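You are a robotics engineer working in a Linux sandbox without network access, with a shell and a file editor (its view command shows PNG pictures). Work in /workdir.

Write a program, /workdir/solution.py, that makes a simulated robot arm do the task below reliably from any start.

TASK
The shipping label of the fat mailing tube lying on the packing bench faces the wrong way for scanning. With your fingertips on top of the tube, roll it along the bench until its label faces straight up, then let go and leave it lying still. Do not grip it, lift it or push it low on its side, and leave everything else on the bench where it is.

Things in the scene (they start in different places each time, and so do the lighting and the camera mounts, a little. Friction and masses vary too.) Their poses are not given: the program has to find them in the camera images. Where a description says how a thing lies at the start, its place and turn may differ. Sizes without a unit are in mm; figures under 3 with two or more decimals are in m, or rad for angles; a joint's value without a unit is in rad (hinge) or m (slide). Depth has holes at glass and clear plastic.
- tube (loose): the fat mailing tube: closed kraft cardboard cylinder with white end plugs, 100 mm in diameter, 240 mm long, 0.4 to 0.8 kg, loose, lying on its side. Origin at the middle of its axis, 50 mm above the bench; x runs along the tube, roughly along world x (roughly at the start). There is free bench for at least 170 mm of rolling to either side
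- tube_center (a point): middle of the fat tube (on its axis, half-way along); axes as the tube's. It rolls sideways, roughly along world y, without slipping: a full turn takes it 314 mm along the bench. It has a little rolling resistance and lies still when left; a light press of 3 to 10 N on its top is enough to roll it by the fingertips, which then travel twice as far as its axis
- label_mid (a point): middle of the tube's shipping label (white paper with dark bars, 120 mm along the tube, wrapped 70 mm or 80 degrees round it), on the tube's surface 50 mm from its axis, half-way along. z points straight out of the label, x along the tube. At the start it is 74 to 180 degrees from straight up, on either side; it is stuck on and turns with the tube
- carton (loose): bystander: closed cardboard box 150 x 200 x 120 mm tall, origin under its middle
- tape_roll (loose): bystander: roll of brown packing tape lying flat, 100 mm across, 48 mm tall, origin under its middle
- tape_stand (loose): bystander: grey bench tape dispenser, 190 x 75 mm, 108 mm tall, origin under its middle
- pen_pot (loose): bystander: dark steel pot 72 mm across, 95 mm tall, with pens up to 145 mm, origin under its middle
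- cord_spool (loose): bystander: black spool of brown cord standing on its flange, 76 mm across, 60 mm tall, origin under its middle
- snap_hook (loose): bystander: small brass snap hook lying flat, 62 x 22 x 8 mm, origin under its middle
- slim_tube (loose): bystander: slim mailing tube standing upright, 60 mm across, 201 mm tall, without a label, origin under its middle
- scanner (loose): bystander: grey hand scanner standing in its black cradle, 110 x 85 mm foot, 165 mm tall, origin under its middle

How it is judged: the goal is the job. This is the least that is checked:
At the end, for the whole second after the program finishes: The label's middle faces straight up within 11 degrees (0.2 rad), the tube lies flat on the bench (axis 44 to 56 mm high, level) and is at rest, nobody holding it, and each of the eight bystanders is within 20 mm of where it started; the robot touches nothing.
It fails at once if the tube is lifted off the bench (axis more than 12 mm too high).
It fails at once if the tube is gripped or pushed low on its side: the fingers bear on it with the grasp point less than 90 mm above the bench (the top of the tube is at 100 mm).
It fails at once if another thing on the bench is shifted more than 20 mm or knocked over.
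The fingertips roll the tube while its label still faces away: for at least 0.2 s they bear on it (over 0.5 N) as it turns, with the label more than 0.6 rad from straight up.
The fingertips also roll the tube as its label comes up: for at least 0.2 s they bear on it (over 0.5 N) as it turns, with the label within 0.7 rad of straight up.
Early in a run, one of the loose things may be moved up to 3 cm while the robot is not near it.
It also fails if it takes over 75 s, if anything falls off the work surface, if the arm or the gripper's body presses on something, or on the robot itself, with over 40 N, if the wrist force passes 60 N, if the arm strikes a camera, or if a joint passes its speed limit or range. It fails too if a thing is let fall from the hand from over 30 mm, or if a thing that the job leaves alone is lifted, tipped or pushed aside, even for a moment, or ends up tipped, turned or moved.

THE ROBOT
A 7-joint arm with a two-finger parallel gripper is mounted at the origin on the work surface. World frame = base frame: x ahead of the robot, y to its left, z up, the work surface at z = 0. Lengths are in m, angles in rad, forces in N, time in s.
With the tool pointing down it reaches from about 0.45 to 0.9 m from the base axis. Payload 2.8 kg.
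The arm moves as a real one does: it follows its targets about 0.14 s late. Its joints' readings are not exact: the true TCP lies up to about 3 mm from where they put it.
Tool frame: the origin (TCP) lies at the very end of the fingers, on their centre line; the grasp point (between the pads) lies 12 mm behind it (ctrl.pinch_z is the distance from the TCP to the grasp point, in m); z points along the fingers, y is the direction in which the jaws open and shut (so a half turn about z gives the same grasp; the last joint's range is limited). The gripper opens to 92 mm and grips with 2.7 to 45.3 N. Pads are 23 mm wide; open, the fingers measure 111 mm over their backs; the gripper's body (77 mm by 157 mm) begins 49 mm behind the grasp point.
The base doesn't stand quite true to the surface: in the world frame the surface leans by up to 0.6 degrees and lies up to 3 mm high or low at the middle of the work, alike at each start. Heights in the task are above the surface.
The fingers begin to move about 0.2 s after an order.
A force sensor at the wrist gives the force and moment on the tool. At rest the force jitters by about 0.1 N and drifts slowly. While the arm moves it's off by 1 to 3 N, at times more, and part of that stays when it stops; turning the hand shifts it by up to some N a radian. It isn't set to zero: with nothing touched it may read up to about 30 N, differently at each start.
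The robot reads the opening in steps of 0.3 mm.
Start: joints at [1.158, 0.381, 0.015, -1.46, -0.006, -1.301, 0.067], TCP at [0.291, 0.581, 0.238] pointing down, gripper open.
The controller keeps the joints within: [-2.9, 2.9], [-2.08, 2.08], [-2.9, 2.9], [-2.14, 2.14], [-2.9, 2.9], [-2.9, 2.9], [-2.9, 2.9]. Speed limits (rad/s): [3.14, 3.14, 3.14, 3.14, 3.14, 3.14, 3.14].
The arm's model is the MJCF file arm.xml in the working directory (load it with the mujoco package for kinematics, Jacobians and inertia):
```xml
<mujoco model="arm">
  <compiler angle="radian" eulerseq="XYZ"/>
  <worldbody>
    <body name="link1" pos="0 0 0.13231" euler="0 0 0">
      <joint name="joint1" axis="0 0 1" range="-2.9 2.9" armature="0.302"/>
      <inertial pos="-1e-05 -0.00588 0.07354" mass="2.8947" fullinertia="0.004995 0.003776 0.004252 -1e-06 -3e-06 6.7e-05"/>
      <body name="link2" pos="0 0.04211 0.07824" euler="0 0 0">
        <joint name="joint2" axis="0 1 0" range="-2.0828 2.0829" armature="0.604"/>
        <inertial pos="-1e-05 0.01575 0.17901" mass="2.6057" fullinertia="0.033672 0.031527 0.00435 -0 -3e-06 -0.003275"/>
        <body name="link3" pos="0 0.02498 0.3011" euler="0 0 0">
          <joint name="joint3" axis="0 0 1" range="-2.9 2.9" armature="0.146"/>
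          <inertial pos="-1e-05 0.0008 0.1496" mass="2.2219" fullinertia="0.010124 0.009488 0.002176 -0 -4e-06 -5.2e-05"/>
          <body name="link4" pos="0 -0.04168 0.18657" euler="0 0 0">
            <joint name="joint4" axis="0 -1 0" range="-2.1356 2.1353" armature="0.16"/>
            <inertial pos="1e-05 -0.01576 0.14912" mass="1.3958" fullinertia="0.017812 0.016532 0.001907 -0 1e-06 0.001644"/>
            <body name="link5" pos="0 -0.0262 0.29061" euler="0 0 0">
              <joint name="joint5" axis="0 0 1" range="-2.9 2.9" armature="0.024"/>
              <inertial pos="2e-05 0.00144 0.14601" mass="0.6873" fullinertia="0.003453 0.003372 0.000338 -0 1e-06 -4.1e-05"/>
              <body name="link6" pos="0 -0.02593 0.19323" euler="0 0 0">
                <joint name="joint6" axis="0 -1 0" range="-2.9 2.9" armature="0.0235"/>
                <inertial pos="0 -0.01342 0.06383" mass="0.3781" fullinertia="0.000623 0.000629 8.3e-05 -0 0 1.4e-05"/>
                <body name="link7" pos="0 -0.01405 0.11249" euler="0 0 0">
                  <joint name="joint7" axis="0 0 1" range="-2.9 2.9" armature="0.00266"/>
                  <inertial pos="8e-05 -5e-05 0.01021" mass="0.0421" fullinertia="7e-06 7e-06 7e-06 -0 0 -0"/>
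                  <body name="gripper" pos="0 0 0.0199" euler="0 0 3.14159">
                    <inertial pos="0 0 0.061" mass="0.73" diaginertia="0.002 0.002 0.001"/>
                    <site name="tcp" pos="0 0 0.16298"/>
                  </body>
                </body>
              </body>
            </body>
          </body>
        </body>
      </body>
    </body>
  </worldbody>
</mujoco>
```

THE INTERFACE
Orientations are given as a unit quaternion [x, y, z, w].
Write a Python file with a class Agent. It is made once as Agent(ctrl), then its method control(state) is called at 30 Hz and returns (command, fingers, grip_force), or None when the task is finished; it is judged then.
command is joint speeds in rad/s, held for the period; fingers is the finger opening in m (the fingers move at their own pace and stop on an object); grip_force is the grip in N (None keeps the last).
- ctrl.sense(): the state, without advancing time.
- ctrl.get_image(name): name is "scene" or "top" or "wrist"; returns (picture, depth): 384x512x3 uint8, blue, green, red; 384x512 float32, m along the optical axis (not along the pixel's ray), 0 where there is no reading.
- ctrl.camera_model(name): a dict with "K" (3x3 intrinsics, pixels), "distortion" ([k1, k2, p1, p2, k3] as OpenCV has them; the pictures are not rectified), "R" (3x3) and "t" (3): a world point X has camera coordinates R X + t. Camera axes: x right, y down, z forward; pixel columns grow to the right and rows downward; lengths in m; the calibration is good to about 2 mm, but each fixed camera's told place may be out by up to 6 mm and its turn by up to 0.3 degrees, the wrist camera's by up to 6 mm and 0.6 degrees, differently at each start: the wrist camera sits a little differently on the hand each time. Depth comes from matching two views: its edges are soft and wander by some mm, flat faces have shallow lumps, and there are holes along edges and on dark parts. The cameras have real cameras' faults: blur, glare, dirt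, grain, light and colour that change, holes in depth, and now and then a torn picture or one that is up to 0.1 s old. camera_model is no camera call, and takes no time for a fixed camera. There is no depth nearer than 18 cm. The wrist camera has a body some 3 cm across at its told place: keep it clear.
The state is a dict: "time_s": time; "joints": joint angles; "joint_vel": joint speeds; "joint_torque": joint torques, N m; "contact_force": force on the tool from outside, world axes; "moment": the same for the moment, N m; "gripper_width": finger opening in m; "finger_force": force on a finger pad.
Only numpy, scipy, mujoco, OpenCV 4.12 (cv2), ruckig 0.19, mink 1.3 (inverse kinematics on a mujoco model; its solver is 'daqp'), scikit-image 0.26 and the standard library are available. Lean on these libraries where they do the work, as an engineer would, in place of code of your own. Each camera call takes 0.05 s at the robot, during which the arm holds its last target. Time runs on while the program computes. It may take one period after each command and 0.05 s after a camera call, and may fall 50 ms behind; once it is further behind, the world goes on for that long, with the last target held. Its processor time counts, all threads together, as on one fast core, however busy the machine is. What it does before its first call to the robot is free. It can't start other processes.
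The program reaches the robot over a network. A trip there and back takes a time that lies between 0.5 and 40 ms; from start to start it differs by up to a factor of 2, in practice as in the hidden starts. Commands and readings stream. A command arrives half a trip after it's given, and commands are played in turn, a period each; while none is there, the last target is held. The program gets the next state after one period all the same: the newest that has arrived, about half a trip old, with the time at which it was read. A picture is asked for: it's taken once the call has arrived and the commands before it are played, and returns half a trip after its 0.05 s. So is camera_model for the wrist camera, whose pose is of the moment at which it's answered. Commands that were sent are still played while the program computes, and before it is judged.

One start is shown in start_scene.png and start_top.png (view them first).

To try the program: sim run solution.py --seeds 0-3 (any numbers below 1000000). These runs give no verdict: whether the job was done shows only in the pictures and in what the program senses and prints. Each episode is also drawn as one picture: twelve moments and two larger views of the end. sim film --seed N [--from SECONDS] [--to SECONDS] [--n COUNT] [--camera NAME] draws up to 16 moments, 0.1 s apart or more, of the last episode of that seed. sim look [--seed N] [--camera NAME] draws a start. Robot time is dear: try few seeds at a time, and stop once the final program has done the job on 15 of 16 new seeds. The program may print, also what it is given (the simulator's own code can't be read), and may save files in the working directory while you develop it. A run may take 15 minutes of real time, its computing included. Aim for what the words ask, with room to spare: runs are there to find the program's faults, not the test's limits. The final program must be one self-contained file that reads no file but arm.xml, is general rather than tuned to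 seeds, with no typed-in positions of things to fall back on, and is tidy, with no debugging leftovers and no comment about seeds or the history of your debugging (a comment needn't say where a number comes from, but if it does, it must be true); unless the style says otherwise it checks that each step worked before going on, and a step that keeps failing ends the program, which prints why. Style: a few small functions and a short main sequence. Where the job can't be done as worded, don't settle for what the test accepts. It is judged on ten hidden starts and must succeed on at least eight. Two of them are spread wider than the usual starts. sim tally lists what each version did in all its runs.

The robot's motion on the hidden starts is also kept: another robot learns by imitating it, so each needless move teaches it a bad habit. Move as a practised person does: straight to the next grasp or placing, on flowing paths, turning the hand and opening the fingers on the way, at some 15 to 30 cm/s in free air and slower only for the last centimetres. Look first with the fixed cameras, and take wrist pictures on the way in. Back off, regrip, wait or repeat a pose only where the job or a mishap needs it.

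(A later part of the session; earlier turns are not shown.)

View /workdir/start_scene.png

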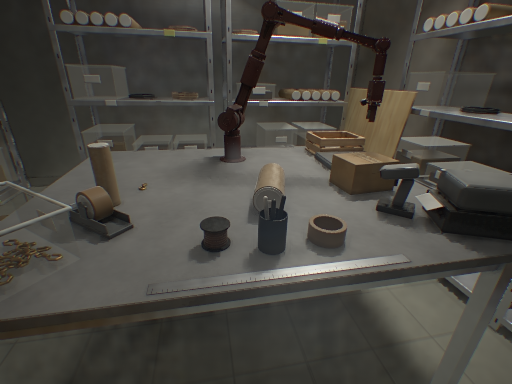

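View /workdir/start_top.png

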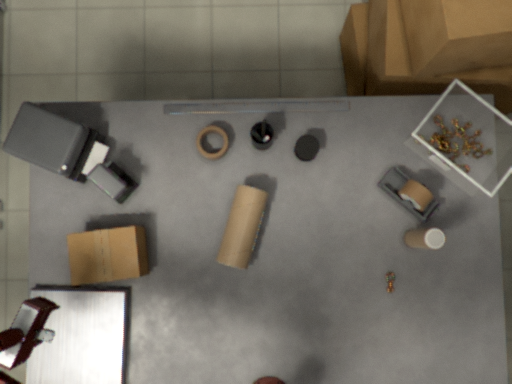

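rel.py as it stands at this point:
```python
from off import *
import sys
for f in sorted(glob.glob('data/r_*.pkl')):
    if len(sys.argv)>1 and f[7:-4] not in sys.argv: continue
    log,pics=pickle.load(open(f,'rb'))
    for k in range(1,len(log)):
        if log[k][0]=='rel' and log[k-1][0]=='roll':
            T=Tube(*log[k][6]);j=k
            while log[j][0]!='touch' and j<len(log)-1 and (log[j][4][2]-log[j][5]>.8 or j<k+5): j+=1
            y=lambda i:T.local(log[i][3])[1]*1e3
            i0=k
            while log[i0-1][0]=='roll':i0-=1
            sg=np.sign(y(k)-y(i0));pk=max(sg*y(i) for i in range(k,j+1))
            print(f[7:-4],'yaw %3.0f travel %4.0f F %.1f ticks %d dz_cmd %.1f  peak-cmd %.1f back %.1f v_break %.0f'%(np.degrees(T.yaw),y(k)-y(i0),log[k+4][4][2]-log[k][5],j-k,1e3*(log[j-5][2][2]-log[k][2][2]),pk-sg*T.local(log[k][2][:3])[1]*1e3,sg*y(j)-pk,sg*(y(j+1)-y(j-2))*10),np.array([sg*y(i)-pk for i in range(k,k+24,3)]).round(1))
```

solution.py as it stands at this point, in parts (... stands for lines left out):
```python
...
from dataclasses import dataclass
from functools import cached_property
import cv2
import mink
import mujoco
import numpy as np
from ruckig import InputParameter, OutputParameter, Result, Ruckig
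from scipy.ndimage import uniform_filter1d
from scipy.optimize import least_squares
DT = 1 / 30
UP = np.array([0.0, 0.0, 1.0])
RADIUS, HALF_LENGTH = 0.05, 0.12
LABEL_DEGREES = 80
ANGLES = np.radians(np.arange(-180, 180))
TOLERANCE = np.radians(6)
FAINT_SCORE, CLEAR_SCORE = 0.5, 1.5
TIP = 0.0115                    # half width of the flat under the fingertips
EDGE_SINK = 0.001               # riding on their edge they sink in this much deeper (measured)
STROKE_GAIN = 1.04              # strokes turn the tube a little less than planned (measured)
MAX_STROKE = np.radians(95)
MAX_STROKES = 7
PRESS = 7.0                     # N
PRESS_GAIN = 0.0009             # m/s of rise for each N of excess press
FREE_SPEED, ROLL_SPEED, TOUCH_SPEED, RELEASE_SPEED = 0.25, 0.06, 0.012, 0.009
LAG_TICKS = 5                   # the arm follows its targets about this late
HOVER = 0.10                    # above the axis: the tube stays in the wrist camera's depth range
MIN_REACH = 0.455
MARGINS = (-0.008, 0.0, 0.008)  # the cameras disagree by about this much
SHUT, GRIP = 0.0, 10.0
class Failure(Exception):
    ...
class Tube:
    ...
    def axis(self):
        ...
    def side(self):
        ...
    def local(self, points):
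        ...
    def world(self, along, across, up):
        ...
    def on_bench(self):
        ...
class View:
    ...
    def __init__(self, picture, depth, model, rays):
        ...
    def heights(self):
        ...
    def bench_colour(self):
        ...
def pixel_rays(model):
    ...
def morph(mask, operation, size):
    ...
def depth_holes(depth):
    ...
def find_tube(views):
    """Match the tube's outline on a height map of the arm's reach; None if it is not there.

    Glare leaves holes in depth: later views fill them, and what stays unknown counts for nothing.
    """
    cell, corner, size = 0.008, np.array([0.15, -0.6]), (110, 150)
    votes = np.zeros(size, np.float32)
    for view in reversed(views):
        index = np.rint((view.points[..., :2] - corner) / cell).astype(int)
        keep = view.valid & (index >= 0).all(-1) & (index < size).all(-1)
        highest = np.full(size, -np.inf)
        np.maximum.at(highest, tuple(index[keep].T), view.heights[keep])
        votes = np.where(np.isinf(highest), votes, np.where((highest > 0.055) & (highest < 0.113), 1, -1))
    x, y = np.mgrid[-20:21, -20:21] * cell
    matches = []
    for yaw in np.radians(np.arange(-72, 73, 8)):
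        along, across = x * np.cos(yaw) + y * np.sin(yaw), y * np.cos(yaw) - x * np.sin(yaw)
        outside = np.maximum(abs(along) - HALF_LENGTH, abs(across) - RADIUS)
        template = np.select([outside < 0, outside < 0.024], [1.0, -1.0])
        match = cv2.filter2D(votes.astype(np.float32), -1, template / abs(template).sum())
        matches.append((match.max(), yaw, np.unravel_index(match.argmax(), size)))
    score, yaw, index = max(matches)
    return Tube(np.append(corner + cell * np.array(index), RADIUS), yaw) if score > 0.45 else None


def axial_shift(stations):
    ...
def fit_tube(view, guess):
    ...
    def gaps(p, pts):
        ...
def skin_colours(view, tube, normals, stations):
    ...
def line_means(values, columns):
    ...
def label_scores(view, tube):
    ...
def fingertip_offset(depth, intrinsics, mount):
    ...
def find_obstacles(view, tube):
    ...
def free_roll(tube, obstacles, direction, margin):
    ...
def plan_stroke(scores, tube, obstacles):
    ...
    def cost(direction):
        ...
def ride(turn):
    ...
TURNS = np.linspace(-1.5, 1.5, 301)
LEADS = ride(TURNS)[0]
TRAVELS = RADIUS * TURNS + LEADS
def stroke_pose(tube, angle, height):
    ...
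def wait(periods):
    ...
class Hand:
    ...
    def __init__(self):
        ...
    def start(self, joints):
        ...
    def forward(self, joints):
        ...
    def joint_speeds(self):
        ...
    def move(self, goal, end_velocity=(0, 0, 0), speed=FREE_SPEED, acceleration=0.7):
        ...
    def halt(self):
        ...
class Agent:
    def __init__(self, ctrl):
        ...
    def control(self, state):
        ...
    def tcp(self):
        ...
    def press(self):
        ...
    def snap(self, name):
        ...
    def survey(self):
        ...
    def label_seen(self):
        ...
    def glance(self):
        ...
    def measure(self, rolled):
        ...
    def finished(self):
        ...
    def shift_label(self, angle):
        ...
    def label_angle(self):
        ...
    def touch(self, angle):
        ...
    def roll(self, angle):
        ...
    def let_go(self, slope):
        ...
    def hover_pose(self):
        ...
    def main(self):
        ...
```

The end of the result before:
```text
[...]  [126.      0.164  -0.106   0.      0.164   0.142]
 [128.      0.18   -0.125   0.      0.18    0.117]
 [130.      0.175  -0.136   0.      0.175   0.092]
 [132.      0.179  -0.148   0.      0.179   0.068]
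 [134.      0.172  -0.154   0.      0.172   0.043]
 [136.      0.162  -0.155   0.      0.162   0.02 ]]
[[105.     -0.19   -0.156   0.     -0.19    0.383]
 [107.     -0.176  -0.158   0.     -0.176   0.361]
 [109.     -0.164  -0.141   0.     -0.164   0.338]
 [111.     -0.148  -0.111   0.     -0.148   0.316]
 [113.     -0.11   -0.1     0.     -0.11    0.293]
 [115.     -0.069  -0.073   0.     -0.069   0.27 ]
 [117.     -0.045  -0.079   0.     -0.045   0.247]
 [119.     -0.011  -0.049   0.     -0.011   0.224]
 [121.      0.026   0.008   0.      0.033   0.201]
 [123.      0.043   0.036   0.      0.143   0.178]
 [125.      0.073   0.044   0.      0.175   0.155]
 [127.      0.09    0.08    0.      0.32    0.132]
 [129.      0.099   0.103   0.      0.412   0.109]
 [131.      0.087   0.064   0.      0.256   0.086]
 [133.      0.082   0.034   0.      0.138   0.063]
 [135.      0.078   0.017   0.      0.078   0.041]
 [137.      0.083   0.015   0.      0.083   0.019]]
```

```bash
cd /workdir; sed -i 's/if score > 0.45 else/if score > 0.4 else/' solution.py; cat solution.py hook.py > dev.py; rm data/r_*; sim run dev.py --seeds 2; sim run dev.py --seeds 10-13; python rel.py
```

```text
seed 2: ran (16.5 s)
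  peaks (forces smoothed over 0.04 s; joint_speed as a share of its limit): {'wrist_N': 12.38, 'joint_speed': 0.26}
  printed:
     0.00 survey c=[563.  -55.4  50. ] yaw -25.9 label 159 score 0.0 [128..258] room [268, 287]
     2.27 glance c=[571.1 -46.6  50. ] yaw -25.4 label 156 score 0.4 [151..166] room [257, 298]
     3.46 measure (d [ 1.  -0.   3.7]) c=[572.  -47.1  53.7] yaw -25.3 label 156 score 0.4 [151..166] room [257, 298]
          touch -79 deg: lead 31.8 height err 1.4
          press [3, 8, 9, 10, 11, 9, 9, 9, 7, 5, 6, 6, 4, 4] min 3.0 max 11.3 low z 93.9
     9.31 measure (d [0.5 4.1 0.7]) c=[ 542.3 -111.2   54.4] yaw -25.3 label 76 score 9.8 [73..77] room [327, 227]
          touch -75 deg: lead 29.7 height err 0.8
          press [4, 7, 10, 10, 13, 11, 9, 9, 9, 5, 4, 3, 3] min 3.1 max 13.3 low z 93.7
    14.79 measure (d [-0.5 -0.3  1.3]) c=[ 511.9 -174.3   55.7] yaw -25.8 label -3 score 12.1 [356..358] room [398, 157]
    15.14 measure (d [ 0.  0. -0.]) c=[ 511.9 -174.3   55.7] yaw -25.8 label -3 score 12.0 [356..359] room [398, 157]
    Done in 2 strokes: label -3 degrees from straight up
          saved 5629
seed 2 drawn, picture: /workdir/pics/film_24_2.png
1 run
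seed 10: ran (17.8 s)
  peaks (forces smoothed over 0.04 s; joint_speed as a share of its limit): {'wrist_N': 13.42, 'joint_speed': 0.26}
  printed:
     0.00 survey c=[547.8 -59.1  50. ] yaw -20.6 label -180 score 0.0 [117..257] room [225, 338]
     2.27 glance c=[539.1 -62.2  50. ] yaw -20.0 label -180 score 0.0 [159..257] room [346, 333]
     3.69 measure (d [2.5 1.7 1.9]) c=[542.1 -61.5  51.9] yaw -19.8 label -180 score 0.0 [159..256] room [345, 335]
          touch 95 deg: lead -43.1 height err 1.4
          press [4, 7, 8, 11, 11, 9, 6, 10, 7, 7, 7, 9, 5, 6, 7, 7] min 3.7 max 12.3 low z 88.9
    10.24 measure (d [ 0.5  0.3 -0.9]) c=[572.1  20.4  51. ] yaw -19.6 label -84 score 2.0 [275..280] room [258, 422]
          touch 82 deg: lead -38.5 height err 2.7
          press [4, 6, 9, 9, 8, 7, 8, 7, 7, 7, 7, 6, 6, 5] min 3.8 max 10.8 low z 88.9
    16.09 measure (d [ 0.  -1.1  0.3]) c=[596.8  90.   51.3] yaw -19.4 label -1 score 11.2 [0..359] room [184, 497]
    16.44 measure (d [-0.  -0.  -0.2]) c=[596.8  90.   51.1] yaw -19.4 label -1 score 11.5 [0..359] room [184, 497]
    Done in 2 strokes: label -1 degrees from straight up
          saved 5477
seed 11: ran (14.48 s)
  peaks (forces smoothed over 0.04 s; joint_speed as a share of its limit): {'wrist_N': 13.39, 'joint_speed': 0.42}
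  printed:
     0.00 survey c=[433.8 -98.1  50. ] yaw -37.4 label -92 score 0.5 [256..280] room [298, 999]
     3.67 measure (d [9.5 3.7 2.5]) c=[ 443.5 -101.    52.5] yaw -38.3 label -101 score 0.2 [176..264] room [295, 999]
          touch 54 deg: lead -25.9 height err 2.5
          press [4, 7, 12, 7, 7, 7, 6, 8, 5] min 3.1 max 18.5 low z 100.5
     8.36 measure (d [ 0.5 -1.3  0.2]) c=[473.1 -64.4  52.7] yaw -38.2 label -50 score 6.7 [309..312] room [248, 999]
          touch 50 deg: lead -23.7 height err 1.7
          press [5, 9, 11, 14, 8, 7, 7, 8] min 4.0 max 13.7 low z 100.5
    12.78 measure (d [ 0.  0. -0.]) c=[500.7 -29.3  52.6] yaw -38.1 label 0 score 12.5 [0..359] room [203, 999]
    13.13 measure (d [ 0.  -0.1 -0. ]) c=[500.7 -29.4  52.6] yaw -38.1 label 0 score 12.1 [0..359] room [203, 999]
    Done in 2 strokes: label 0 degrees from straight up
          saved 4337
seed 12: ran (22.88 s)
  peaks (forces smoothed over 0.04 s; joint_speed as a share of its limit): {'wrist_N': 13.18, 'joint_speed': 0.32}
  printed:
     0.00 survey c=[553.6 188.4  50. ] yaw -17.6 label 122 score 0.0 [101..244] room [110, 465]
     1.91 glance c=[549.1 187.2  50. ] yaw -17.5 label -180 score 0.0 [160..244] room [108, 463]
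     3.09 measure (d [-13.5   4.4   6.3]) c=[537.5 195.5  56.3] yaw -17.4 label -180 score 0.0 [160..244] room [92, 467]
          touch -95 deg: lead 40.7 height err -3.9
          press [4, 8, 7, 10, 10, 10, 11, 10, 10, 8, 9, 7, 7, 7, 7, 6] min 4.3 max 16.8 low z 90.3
    10.07 measure (d [-1.   7.8  0.6]) c=[511.9 117.2  57. ] yaw -18.0 label 118 score 1.4 [113..119] room [175, 384]
          touch -58 deg: lead 24.0 height err -4.0
          press [4, 8, 9, 9, 12, 10, 9, 8, 10, 7, 6] min 3.6 max 13.8 low z 89.5
    15.72 measure (d [0.  1.9 1.1]) c=[495.4  66.3  58. ] yaw -17.9 label 57 score 9.9 [54..59] room [229, 331]
          touch -56 deg: lead 23.0 height err -4.5
          press [3, 9, 10, 8, 12, 10, 9, 8, 11, 5, 6] min 3.4 max 14.2 low z 89.5
    21.18 measure (d [0.5 2.  0.8]) c=[480.   17.   58.8] yaw -17.9 label -1 score 11.7 [0..359] room [280, 279]
    21.53 measure (d [-0.  -0.3  0.1]) c=[479.9  16.6  58.9] yaw -17.9 label -1 score 11.7 [0..359] room [281, 279]
    Done in 3 strokes: label -1 degrees from straight up
          saved 5536
seed 13: ran (17.53 s)
  peaks (forces smoothed over 0.04 s; joint_speed as a share of its limit): {'wrist_N': 12.68, 'joint_speed': 0.47}
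  printed:
     0.00 survey c=[446.3  59.2  50. ] yaw 20.1 label 126 score 0.0 [106..214] room [172, 376]
     1.91 glance c=[437.5  30.9  50. ] yaw 19.6 label 162 score 1.7 [154..164] room [206, 346]
     3.09 measure (d [1.  0.1 6.3]) c=[438.4  31.4  56.3] yaw 19.6 label 162 score 1.7 [154..164] room [206, 346]
          touch -79 deg: lead 31.6 height err -2.9
          press [4, 10, 10, 10, 6, 10, 7, 8, 6, 8, 5, 6, 6, 6] min 2.8 max 17.3 low z 94.8
     9.54 measure (d [0.5 1.5 0.5]) c=[463.5 -37.5  56.8] yaw 19.3 label 82 score 6.6 [80..84] room [279, 274]
          touch -82 deg: lead 32.6 height err -3.5
          press [4, 8, 10, 10, 9, 14, 8, 8, 8, 9, 5, 6, 7, 6] min 3.7 max 14.2 low z 94.1
    15.83 measure (d [ 0.5 -1.5  2.1]) c=[ 489.9 -111.4   58.9] yaw 19.1 label -4 score 11.9 [355..357] room [356, 196]
    16.18 measure (d [ 0.  -0.3  0. ]) c=[ 490.  -111.6   58.9] yaw 19.1 label -4 score 11.9 [355..357] room [356, 195]
    Done in 2 strokes: label -4 degrees from straight up
          saved 4463
seed 10 drawn, picture: /workdir/pics/film_28_10.png
seed 11 drawn, picture: /workdir/pics/film_28_11.png
seed 12 drawn, picture: /workdir/pics/film_28_12.png
seed 13 drawn, picture: /workdir/pics/film_28_13.png
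4 run
4337 yaw -38 travel   96 F 4.7 ticks 17 dz_cmd 3.5  peak-cmd -0.4 back -2.4 v_break 2 [-1.6 -0.1 -0.1 -1.4 -2.8 -2.6 -2.4 -2.4]
4337 yaw -38 travel   88 F 4.6 ticks 17 dz_cmd 3.5  peak-cmd -0.5 back -2.0 v_break -1 [-1.1 -0.2 -0.2 -1.5 -1.9 -2.  -2.1 -2.1]
4463 yaw  20 travel -147 F 5.1 ticks 23 dz_cmd 4.4  peak-cmd 6.4 back -1.8 v_break 3 [-1.9 -0.3  0.  -0.9 -2.  -2.3 -2.1 -2. ]
4463 yaw  19 travel -151 F 6.1 ticks 25 dz_cmd 4.8  peak-cmd 6.1 back -1.9 v_break 6 [-1.9 -0.6 -0.1 -0.1 -0.9 -1.2 -1.6 -2.4]
5477 yaw -20 travel  169 F 7.0 ticks 23 dz_cmd 4.5  peak-cmd 3.0 back -3.3 v_break -8 [-2.5 -0.9 -0.2  0.  -0.3 -0.8 -1.7 -2.7]
5477 yaw -20 travel  147 F 5.8 ticks 22 dz_cmd 4.5  peak-cmd 1.1 back -3.0 v_break 2 [-2.  -0.6 -0.1 -0.1 -0.5 -1.5 -2.8 -3.1]
5536 yaw -17 travel -175 F 5.1 ticks 20 dz_cmd 3.4  peak-cmd 8.1 back -5.6 v_break -10 [-2.  -0.6  0.  -1.2 -2.7 -3.5 -4.7 -5.6]
5536 yaw -18 travel -110 F 4.9 ticks 15 dz_cmd 2.8  peak-cmd 6.3 back -4.1 v_break -9 [-2.  -0.3 -0.  -1.3 -2.8 -4.1 -3.8 -2.5]
5536 yaw -18 travel -106 F 4.4 ticks 15 dz_cmd 2.8  peak-cmd 6.2 back -4.2 v_break -9 [-2.1 -0.3 -0.1 -1.7 -3.  -4.2 -4.  -3.1]
5629 yaw -25 travel -146 F 3.8 ticks 17 dz_cmd 2.9  peak-cmd 4.3 back -2.5 v_break 6 [ 0.  -0.3 -0.8 -0.9 -1.7 -2.9 -2.3 -1.4]
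5629 yaw -25 travel -137 F 3.1 ticks 19 dz_cmd 3.6  peak-cmd 5.1 back -1.6 v_break 5 [-3.  -0.8  0.  -0.5 -0.7 -1.7 -1.7 -1.3]
```

View /workdir/pics/film_28_12.png

```bash
cd /workdir; cat solution.py
```

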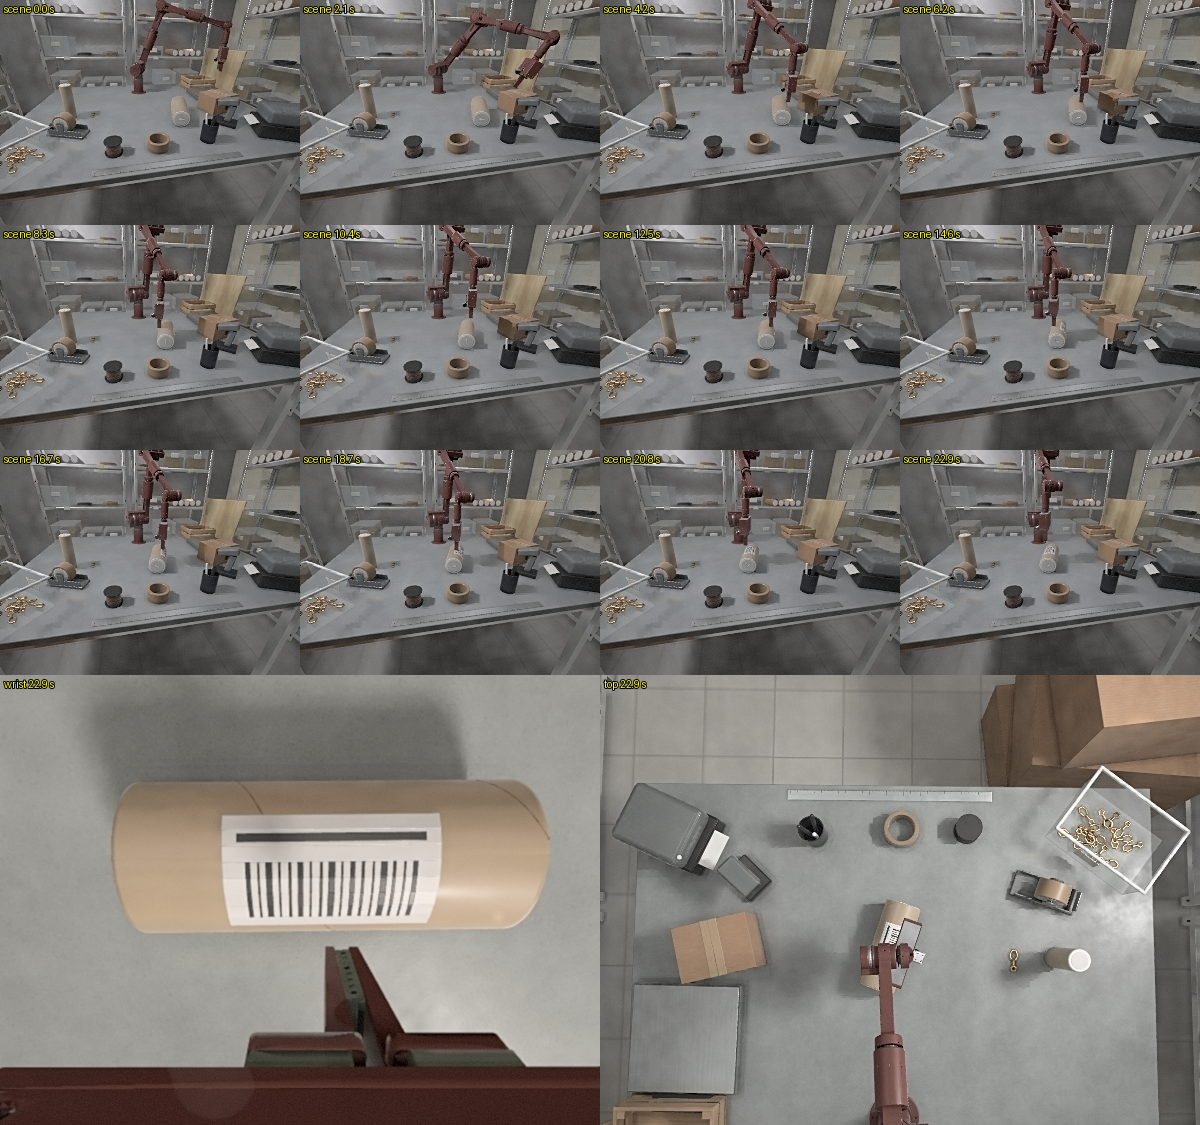

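```text
"""Roll the fat mailing tube with the fingertips until its label faces up.

The shut fingertips land just behind the tube's top and ride over it, pressing
lightly. They cannot slide on it, so one stroke turns it about a quarter turn;
between strokes the wrist camera measures the tube and its label again.

Angles round the tube count from straight up, positive towards Tube.side (the
robot's left), so that rolling towards that side raises them.
"""
from dataclasses import dataclass
from functools import cached_property

import cv2
import mink
import mujoco
import numpy as np
from ruckig import InputParameter, OutputParameter, Result, Ruckig
from scipy.ndimage import uniform_filter1d
from scipy.optimize import least_squares

DT = 1 / 30
UP = np.array([0.0, 0.0, 1.0])

RADIUS, HALF_LENGTH = 0.05, 0.12
LABEL_DEGREES = 80
ANGLES = np.radians(np.arange(-180, 180))
TOLERANCE = np.radians(6)
FAINT_SCORE, CLEAR_SCORE = 0.5, 1.5

TIP = 0.0115                    # half width of the flat under the fingertips
EDGE_SINK = 0.001               # riding on their edge they sink in this much deeper (measured)
STROKE_GAIN = 1.04              # strokes turn the tube a little less than planned (measured)
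MAX_STROKE = np.radians(95)
MAX_STROKES = 7
PRESS = 7.0                     # N
PRESS_GAIN = 0.0009             # m/s of rise for each N of excess press
FREE_SPEED, ROLL_SPEED, TOUCH_SPEED, RELEASE_SPEED = 0.25, 0.06, 0.012, 0.009
LAG_TICKS = 5                   # the arm follows its targets about this late
HOVER = 0.10                    # above the axis: the tube stays in the wrist camera's depth range
MIN_REACH = 0.455
MARGINS = (-0.008, 0.0, 0.008)  # the cameras disagree by about this much
SHUT, GRIP = 0.0, 10.0


class Failure(Exception):
    """The job cannot go on; the message says why."""


@dataclass
class Tube:
    centre: np.ndarray
    yaw: float

    @property
    def axis(self):
        return np.array([np.cos(self.yaw), np.sin(self.yaw), 0.0])

    @property
    def side(self):
        return np.cross(UP, self.axis)

    def local(self, points):
        return (points - self.centre) @ np.array([self.axis, self.side, UP]).T

    def world(self, along, across, up):
        return self.centre + along * self.axis + across * self.side + up * UP

    def on_bench(self):
        return Tube(np.append(self.centre[:2], RADIUS), self.yaw)


# ---------------------------------------------------------------- seeing

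class View:
    """A picture, its camera model, and the world points of every second pixel."""

    def __init__(self, picture, depth, model, rays):
        self.picture, self.depth, self.model = picture, depth, model
        self.eye = -model["R"].T @ model["t"]
        self.valid = depth[::2, ::2] > 0
        self.points = (rays * depth[::2, ::2, None]) @ model["R"] + self.eye

    @cached_property
    def heights(self):
        """Height of each point above the plane fitted to the bench."""
        heights = z = self.points[..., 2]
        basis = np.dstack([self.points[..., :2], np.ones_like(z)])
        for band in (0.025, 0.008):
            flat = self.valid & (abs(heights) < band)
            heights = z - basis @ np.linalg.lstsq(basis[flat][::7], z[flat][::7], rcond=None)[0]
        return np.where(self.valid, heights, 0.0)

    def bench_colour(self):
        bench = self.valid & (abs(self.points[..., 2]) < 0.025)
        return np.median(self.picture[::2, ::2][bench][::5], 0) + 1.0


def pixel_rays(model):
    pixels = np.dstack(np.meshgrid(np.arange(0.0, 512, 2), np.arange(0.0, 384, 2)))
    flat = cv2.undistortPoints(pixels.reshape(-1, 1, 2), model["K"], model["distortion"])
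    return np.dstack([flat.reshape(pixels.shape), np.ones(pixels.shape[:2])])


def morph(mask, operation, size):
    return cv2.morphologyEx(mask.astype(np.uint8), operation, np.ones((size, size), np.uint8))


def depth_holes(depth):
    return morph(depth == 0, cv2.MORPH_OPEN, 5)


def find_tube(views):
    """Match the tube's outline on a height map of the arm's reach; None if it is not there.

    Glare leaves holes in depth: later views fill them, and what stays unknown counts for nothing.
    """
    cell, corner, size = 0.008, np.array([0.15, -0.6]), (110, 150)
    votes = np.zeros(size, np.float32)
    for view in reversed(views):
        index = np.rint((view.points[..., :2] - corner) / cell).astype(int)
        keep = view.valid & (index >= 0).all(-1) & (index < size).all(-1)
        highest = np.full(size, -np.inf)
        np.maximum.at(highest, tuple(index[keep].T), view.heights[keep])
        votes = np.where(np.isinf(highest), votes, np.where((highest > 0.055) & (highest < 0.113), 1, -1))
    x, y = np.mgrid[-20:21, -20:21] * cell
    matches = []
    for yaw in np.radians(np.arange(-72, 73, 8)):
        along, across = x * np.cos(yaw) + y * np.sin(yaw), y * np.cos(yaw) - x * np.sin(yaw)
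        outside = np.maximum(abs(along) - HALF_LENGTH, abs(across) - RADIUS)
        template = np.select([outside < 0, outside < 0.024], [1.0, -1.0])
        match = cv2.filter2D(votes.astype(np.float32), -1, template / abs(template).sum())
        matches.append((match.max(), yaw, np.unravel_index(match.argmax(), size)))
    score, yaw, index = max(matches)
    return Tube(np.append(corner + cell * np.array(index), RADIUS), yaw) if score > 0.4 else None


def axial_shift(stations):
    """The shift along the axis at which a tube's length covers the most of the points.

    If an end is out of sight many shifts do, and the smallest is taken.
    """
    shifts = np.linspace(-0.05, 0.05, 101)
    stations = np.sort(stations)
    covered = np.searchsorted(stations, shifts + HALF_LENGTH) - np.searchsorted(stations, shifts - HALF_LENGTH)
    good = shifts[covered >= 0.995 * covered.max()]
    return good.mean() if np.ptp(good) < 0.015 else good[abs(good).argmin()]


def fit_tube(view, guess):
    """Fit the cylinder to the depth points round a guess; None if it is not there."""
    local = guess.local(view.points)
    near = view.valid & (abs(local - [0, 0, 0.025]) < [HALF_LENGTH + 0.05, RADIUS + 0.05, 0.05]).all(-1)
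    count, labels, stats, _ = cv2.connectedComponentsWithStats(near.astype(np.uint8))
    if count < 2:
        return None
    points = local[labels == 1 + stats[1:, cv2.CC_STAT_AREA].argmax()]
    body = points[abs(points[:, 0]) < HALF_LENGTH - 0.03]
    if len(body) < 40:
        return None
    body = body[::len(body) // 800 + 1]

    def gaps(p, pts):
        return np.hypot(pts[:, 1] - p[0] - p[2] * pts[:, 0], pts[:, 2] - p[1]) - RADIUS

    sight = -guess.local(view.eye)[1:]
    start = np.median(body[:, 1:], 0) + 0.8 * RADIUS * sight / np.linalg.norm(sight)
    fit = least_squares(gaps, [*start, 0.0], loss="soft_l1", f_scale=0.002, args=(body,), ftol=1e-4)
    if np.median(abs(fit.fun)) > 0.005 or abs(fit.x[1]) > 0.025:
        return None
    along = axial_shift(points[(abs(gaps(fit.x, points)) < 0.006) & (points[:, 2] > fit.x[1]), 0])
    across, up, slope = fit.x
    return Tube(guess.world(along, across + slope * along, up), guess.yaw + np.arctan(slope))


def skin_colours(view, tube, normals, stations):
    """Colours on a grid round and along the tube, with the bench as 1; NaN where hidden."""
    model = view.model
    skin = tube.centre + (RADIUS + 0.001) * normals[:, None] + stations[:, None] * tube.axis
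    skin = skin @ model["R"].T + model["t"]
    pixels = cv2.projectPoints(skin.reshape(-1, 3), np.zeros(3), np.zeros(3), model["K"], model["distortion"])[0]
    pixels = pixels.reshape(*skin.shape[:2], 2).astype(np.float32)
    blind = morph(depth_holes(view.depth), cv2.MORPH_DILATE, 9)
    depth = cv2.remap(view.depth, pixels, None, cv2.INTER_NEAREST)
    clear = cv2.remap(1 - blind, pixels, None, cv2.INTER_NEAREST) > 0
    clear &= (depth == 0) | (depth > skin[..., 2] - 0.04)
    colours = cv2.remap(view.picture, pixels, None, cv2.INTER_LINEAR) / view.bench_colour()
    return np.where(clear[..., None], colours, np.nan)


def line_means(values, columns):
    """Mean of each row's known values in the chosen columns; NaN for rows with too few."""
    count = np.isfinite(values[:, columns]).sum(1)
    return np.nansum(values[:, columns], 1) / np.where(count >= 3, count, np.nan)


def label_scores(view, tube):
    """How well each of ANGLES suits the label's middle, in pixels of evidence.

    Each line along the tube votes: for the label if it stops being brown at both of
    the label's ends (glare makes no such steps), against if it stays brown, and not at
    all if it is hidden. Colour smears near the outline, so there brightness counts too.
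    """
    normals = np.outer(np.sin(ANGLES), tube.side) + np.outer(np.cos(ANGLES), UP)
    sight = view.eye - tube.centre - RADIUS * normals
    distance = np.linalg.norm(sight, axis=1)
    facing = (normals * sight).sum(1) / distance
    front = facing > 0
    facing, radius_px = facing[front], view.model["K"][0, 0] * RADIUS / distance[front]
    near_outline = radius_px * (1 - np.sqrt(1 - facing ** 2)) < 7

    stations = np.linspace(-0.093, 0.093, 42)
    colours = skin_colours(view, tube, normals[front], stations)
    green, brown = colours[..., 1] + 0.05, colours[..., 2] - colours[..., 0]
    kraft = line_means(brown, abs(stations) > 0.065)
    if not np.isfinite(kraft).any():
        return np.zeros(len(ANGLES))
    pale, bright = [], []
    for outward in (-stations, stations):
        inside, outside = abs(outward - 0.041) < 0.014, outward > 0.065
        pale.append(0.6 * line_means(brown, outside) - line_means(brown, inside))
        bright.append(line_means(green, inside) / line_means(green, outside) - 1.12)
    one_ended = np.isnan(pale).any(0)
    pale, bright = np.fmin(*pale) / max(np.nanpercentile(kraft, 75), 0.05), np.fmin(*bright)
    vote = np.clip(pale, -0.4, 0.4)
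    vote = np.where(near_outline & (bright > 0), np.clip(4 * bright, vote, 1.0), vote)
    vote = np.nan_to_num(np.where(one_ended, np.minimum(vote, 0.2), vote))
    votes = np.zeros(len(ANGLES))
    votes[front] = vote * np.minimum(facing * radius_px * np.radians(1), 0.4)
    return LABEL_DEGREES * uniform_filter1d(votes, LABEL_DEGREES + 1, mode="wrap")


def fingertip_offset(depth, intrinsics, mount):
    """How far below their told place the shut fingertips show to the wrist camera, in m.

    They are too near to have depth, so they stand out as a hole. Returns 0 if it is not found.
    """
    edge = mount[0] @ [TIP, 0.0, 0.0] + mount[1]
    column, row = np.rint(intrinsics @ edge / edge[2])[:2].astype(int)
    window = depth_holes(depth)[row - 22:row + 23, column - 25:column + 26]
    rows = np.sort(22.5 - np.cumprod(window[::-1], 0).sum(0))[:18]
    offset = np.median(rows)
    return offset * edge[2] / intrinsics[1, 1] if abs(offset) < 18 else 0.0


def find_obstacles(view, tube):
    """Points (x, y, height) of everything else on the bench; flat brass shows by its colour."""
    heights = view.heights
    colours = cv2.blur(view.picture, (5, 5))[::2, ::2] / view.bench_colour()
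    brass = (colours[..., 2] > 1.5 * colours[..., 0] + 0.1) & view.valid & (heights > -0.02)
    own = (abs(tube.local(view.points)[..., :2]) < [HALF_LENGTH + 0.005, RADIUS + 0.005]).all(-1)
    own = morph(own & view.valid, cv2.MORPH_DILATE, 7) > 0
    return np.dstack([view.points[..., :2], heights])[((heights > 0.028) | brass) & ~own]


# ---------------------------------------------------------------- planning

def free_roll(tube, obstacles, direction, margin):
    """The angle that the tube, longer by a margin, can roll before it or the hand meets something."""
    along, across, _ = tube.local(obstacles).T
    ahead = direction * across - RADIUS - 0.03 * (obstacles[:, 2] > 0.14) - margin
    in_lane = np.sort(ahead[(abs(along) < HALF_LENGTH + margin) & (direction * across > RADIUS / 2)])
    return in_lane[2] / RADIUS if len(in_lane) > 2 else np.inf


def plan_stroke(scores, tube, obstacles):
    """The signed angle of the next stroke: the short way round, unless that is tight."""
    belief = np.exp((scores - scores.max()) / 0.08)
    belief /= belief.sum()

    def cost(direction):
        needs = (-direction * ANGLES) % (2 * np.pi)
        blocked = sum(needs > free_roll(tube, obstacles, direction, margin) for margin in MARGINS)
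        return belief @ (needs + 3.0 * blocked)

    direction = min((1, -1), key=cost)
    needs = (-direction * ANGLES[belief > 0.05 * belief.max()]) % (2 * np.pi)
    room = free_roll(tube, obstacles, direction, min(MARGINS))
    if needs.min() > room + TOLERANCE:
        raise Failure("other things block the tube's way on both sides")
    if np.ptp(needs) > np.radians(25):
        angle = min(needs.min(), MAX_STROKE)
    else:
        angle = needs.mean() / np.ceil(needs.mean() / MAX_STROKE)
    return direction * min(angle, room)


def ride(turn):
    """Where fingertips that roll without slip are, `turn` after passing over the axis.

    Returns their lead over the axis, their height above it, and the tube's slope there.
    """
    flat = np.clip(turn, -TIP / RADIUS, TIP / RADIUS)
    edge = turn - flat
    sink = np.interp(abs(edge), [0.05, 0.16], [0.0, EDGE_SINK])
    return RADIUS * (flat + np.sin(edge)), RADIUS * np.cos(edge) - sink, edge


TURNS = np.linspace(-1.5, 1.5, 301)
LEADS = ride(TURNS)[0]
TRAVELS = RADIUS * TURNS + LEADS


def stroke_pose(tube, angle, height):
    """The hand's pose over the start of a stroke: mid-tube, or further out if reach demands."""
    lead = ride(-angle / 2)[0]
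    path = np.linspace(lead, RADIUS * angle - lead, 5)
    for along in np.arange(0.0, 0.061, 0.01):
        if min(np.hypot(*tube.world(along, across, 0)[:2]) for across in path) > MIN_REACH:
            break
    return np.r_[tube.world(along, lead, height), tube.yaw, 0.0]


# ---------------------------------------------------------------- moving

def wait(periods):
    for _ in range(periods):
        yield


class Hand:
    """The commanded hand pose (x, y, z, yaw, tilt) and its kinematics."""

    def __init__(self):
        self.model = mujoco.MjModel.from_xml_path("arm.xml")
        self.data = mujoco.MjData(self.model)
        self.config = mink.Configuration(self.model)
        self.tool = mink.FrameTask("tcp", "site", position_cost=1.0, orientation_cost=[0.03, 0.3, 0.3])
        self.posture = mink.PostureTask(self.model, cost=[0, 0, 0.003, 0, 0.003, 0, 0])
        self.posture.set_target(np.zeros(7))
        self.limits = [mink.ConfigurationLimit(self.model, min_distance_from_limits=0.05)]
        self.pose, self.velocity, self.acceleration = np.zeros((3, 5))

    def start(self, joints):
        self.config.update(joints)
        position, rotation = self.forward(joints)
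        self.pose = np.r_[position, np.arctan2(rotation[1, 1], rotation[0, 1]), 0.0]

    def forward(self, joints):
        self.data.qpos[:] = joints
        mujoco.mj_kinematics(self.model, self.data)
        return self.data.site_xpos[0].copy(), self.data.site_xmat[0].reshape(3, 3).copy()

    def joint_speeds(self):
        """The speeds that take the joints' targets to the pose in one period."""
        yaw, tilt = self.pose[3:]
        down = mink.SO3.from_matrix(np.array([[0.0, 1, 0], [1, 0, 0], [0, 0, -1]]))
        rotation = mink.SO3.from_z_radians(yaw) @ mink.SO3.from_x_radians(-tilt) @ down
        self.tool.set_target(mink.SE3.from_rotation_and_translation(rotation, self.pose[:3]))
        speeds = mink.solve_ik(self.config, [self.tool, self.posture], DT, "daqp", 1e-5, limits=self.limits)
        speeds /= max(1.0, abs(speeds).max() / 2.0)
        self.config.integrate_inplace(speeds, DT)
        return speeds

    def move(self, goal, end_velocity=(0, 0, 0), speed=FREE_SPEED, acceleration=0.7):
        """Glide from the present motion to a pose, one period for each yield."""
        planner, plan, step = Ruckig(5, DT), InputParameter(5), OutputParameter(5)
        plan.current_position, plan.current_velocity = self.pose, self.velocity
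        plan.current_acceleration = self.acceleration
        plan.target_position, plan.target_velocity = goal, [*end_velocity, 0, 0]
        plan.max_velocity = [speed] * 3 + [1.0] * 2
        plan.max_acceleration = [acceleration] * 3 + [3.0] * 2
        plan.max_jerk = [4.0] * 3 + [15.0] * 2
        result = Result.Working
        while result == Result.Working:
            result = planner.update(plan, step)
            step.pass_to_input(plan)
            self.pose, self.velocity, self.acceleration = np.array(
                [step.new_position, step.new_velocity, step.new_acceleration])
            yield

    def halt(self):
        self.velocity, self.acceleration = np.zeros((2, 5))


class Agent:
    def __init__(self, ctrl):
        self.hand = Hand()
        self.ctrl = ctrl
        self.state = ctrl.sense()
        self.hand.start(self.state["joints"])
        self.cameras = {name: ctrl.camera_model(name) for name in ("top", "scene", "wrist")}
        self.rays = {name: pixel_rays(model) for name, model in self.cameras.items()}
        position, rotation = self.hand.forward(self.state["joints"])
        wrist = self.cameras["wrist"]
        self.mount = wrist["R"] @ rotation, wrist["R"] @ position + wrist["t"]
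        self.tube = self.obstacles = None
        self.scores = np.zeros(len(ANGLES))
        self.in_sight = False
        self.forces = []
        self.tare = 0.0
        self.job = self.main()

    def control(self, state):
        self.state = state
        self.forces.append(state["contact_force"][2])
        try:
            next(self.job)
        except StopIteration:
            return None
        except Failure as failure:
            print("Giving up:", failure)
            return None
        return self.hand.joint_speeds(), SHUT, GRIP

    def tcp(self):
        return self.hand.forward(self.state["joints"])[0]

    def press(self):
        return self.forces[-1] - self.tare

    def snap(self, name):
        picture, depth = self.ctrl.get_image(name)
        model = self.cameras[name]
        if name == "wrist":
            state = self.ctrl.sense()
            position, rotation = self.hand.forward(state["joints"] - 0.05 * state["joint_vel"])
            rotation = self.mount[0] @ rotation.T
            shift = self.mount[1] - rotation @ position
            if state["gripper_width"] < 0.01:
                shift[1] += fingertip_offset(depth, model["K"], self.mount)
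            model = dict(model, R=rotation, t=shift)
        return View(picture, depth, model, self.rays[name])

    def survey(self):
        """Find the tube, the bystanders and what shows of the label with the fixed cameras."""
        for _ in range(4):
            views = [self.snap("top"), self.snap("scene")]
            guess = find_tube(views)
            if guess:
                break
        else:
            raise Failure("the fixed cameras do not find the tube")
        fits = [fit_tube(view, guess) for view in views]
        self.tube = (fits[0] or guess).on_bench()
        self.obstacles = find_obstacles(views[0], self.tube)
        for view, tube in zip(views, fits):
            if tube:
                self.scores += label_scores(view, tube)

    def label_seen(self):
        return self.scores.max() > FAINT_SCORE

    def glance(self):
        """Swing in with the hand tilted, to see low down on the tube's near side."""
        tube = self.tube
        yield from self.hand.move(np.r_[tube.world(-0.035, 0.19, 0.145), tube.yaw, 0.48], -0.15 * tube.side)
        view = self.snap("wrist")
        tube = fit_tube(view, tube)
        if tube:
            self.tube = tube.on_bench()
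            self.scores += label_scores(view, tube)

    def measure(self, rolled):
        """Measure the tube from above; a clear sight of the label replaces what was believed."""
        yield from wait(3)
        for _ in range(4):
            view = self.snap("wrist")
            tube = fit_tube(view, self.tube)
            if tube:
                break
        else:
            raise Failure("the wrist camera does not find the tube")
        if rolled:
            self.shift_label(self.tube.local(tube.centre)[1] / RADIUS)
        self.tube = tube
        scores = label_scores(view, tube)
        self.in_sight = scores.max() > CLEAR_SCORE
        self.scores = scores if self.in_sight else self.scores + scores

    def finished(self):
        """True if the label is up, and is seen to stay there."""
        for _ in range(5):
            before = self.label_angle()
            if abs(before) > TOLERANCE or not self.label_seen():
                return False
            yield from wait(6)
            yield from self.measure(rolled=True)
            if self.in_sight and abs(self.label_angle() - before) < np.radians(1.5):
                return abs(self.label_angle()) <= TOLERANCE + np.radians(1.5)
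        raise Failure("the label is not seen to stay on top")

    def shift_label(self, angle):
        self.scores = np.roll(self.scores, round(np.degrees(angle)))

    def label_angle(self):
        return ANGLES[self.scores.argmax()]

    def touch(self, angle):
        """Come down on the tube just behind its top; True once the fingertips bear on it."""
        hand, tube = self.hand, self.tube
        self.tare = np.mean(self.forces[-3:])
        goal = stroke_pose(tube, angle, ride(angle / 2)[1])
        for _ in hand.move(goal + [0, 0, 0.007, 0, 0], -TOUCH_SPEED * UP):
            if self.press() > PRESS:
                break
            yield
        hand.halt()
        while self.press() < 3.0:
            if hand.pose[2] < goal[2] - 0.011:
                return False
            hand.pose[2] -= TOUCH_SPEED * DT
            yield
        return True

    def roll(self, angle):
        """Ride over the tube's top, holding the press, until it has turned by the angle."""
        hand, tube = self.hand, self.tube
        origin = self.tcp()
        first = np.interp(tube.local(origin)[1], LEADS, TURNS)
        last = np.clip(first + STROKE_GAIN * angle, -0.56 * MAX_STROKE, 0.56 * MAX_STROKE)
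        begin, end = np.interp([first, last], TURNS, TRAVELS)
        goal = hand.pose.copy()
        goal[:3] += ((origin - goal[:3]) @ tube.side + end - begin) * tube.side
        axis_height = hand.pose[2] - ride(first)[1]
        lowest = axis_height + ride(MAX_STROKE / 2)[1] - 0.007
        steps, turn, slack = [], first, 0
        for _ in hand.move(goal, speed=ROLL_SPEED, acceleration=0.15):
            steps.append(hand.velocity[:3] @ tube.side * DT)
            travel = begin + (self.tcp() - origin) @ tube.side + sum(steps[-LAG_TICKS:])
            turn = np.interp(travel, TRAVELS, TURNS)
            axis_height += PRESS_GAIN * (self.press() - PRESS) * DT
            hand.pose[2] = axis_height + ride(turn)[1]
            slack = slack + 1 if self.press() < 1.0 else 0
            if slack > 10 or self.press() > 30 or hand.pose[2] < lowest:
                print("Stroke cut short: the fingertips no longer ride on the tube")
                break
            yield
        hand.halt()
        self.tube = Tube(tube.world(0, RADIUS * (turn - first), 0), tube.yaw)
        self.shift_label(turn - first)
        yield from self.let_go(ride(turn)[2])

    def let_go(self, slope):
        """Ease off slowly, or the arm springs back and sets the tube rolling; then rise clear."""
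        hand = self.hand
        away = np.sin(slope) * self.tube.side + np.cos(slope) * UP
        hand.velocity[:3] = RELEASE_SPEED * away
        for period in range(round(0.007 / RELEASE_SPEED / DT)):
            if period > 2 * LAG_TICKS and self.press() < 1.2:
                break
            hand.pose += hand.velocity * DT
            yield
        for _ in hand.move(np.r_[hand.pose[:2], self.tube.centre[2] + HOVER, hand.pose[3:]]):
            yield
            if hand.pose[2] > self.tube.centre[2] + RADIUS + 0.006:
                break

    def hover_pose(self):
        """Above the next stroke's start, or straight up if the label should be there."""
        if self.label_seen() and abs(self.label_angle()) < 2 * TOLERANCE:
            return np.r_[self.hand.pose[:2], self.tube.centre[2] + HOVER, self.hand.pose[3:]]
        return stroke_pose(self.tube, plan_stroke(self.scores, self.tube, self.obstacles), HOVER)

    def main(self):
        self.survey()
        if not self.label_seen():
            yield from self.glance()
        for strokes in range(MAX_STROKES + 1):
            yield from self.hand.move(self.hover_pose())
            yield from self.measure(rolled=strokes > 0)
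            if (yield from self.finished()):
                print(f"Done in {strokes} strokes: label {np.degrees(self.label_angle()):.0f} degrees from straight up")
                return
            if strokes == MAX_STROKES or self.state["time_s"] > 62:
                raise Failure(f"the label is still not up after {strokes} strokes")
            angle = plan_stroke(self.scores, self.tube, self.obstacles)
            if (yield from self.touch(angle)):
                yield from self.roll(angle)
            else:
                print("The fingertips missed the tube")
                yield from self.let_go(0.0)
```

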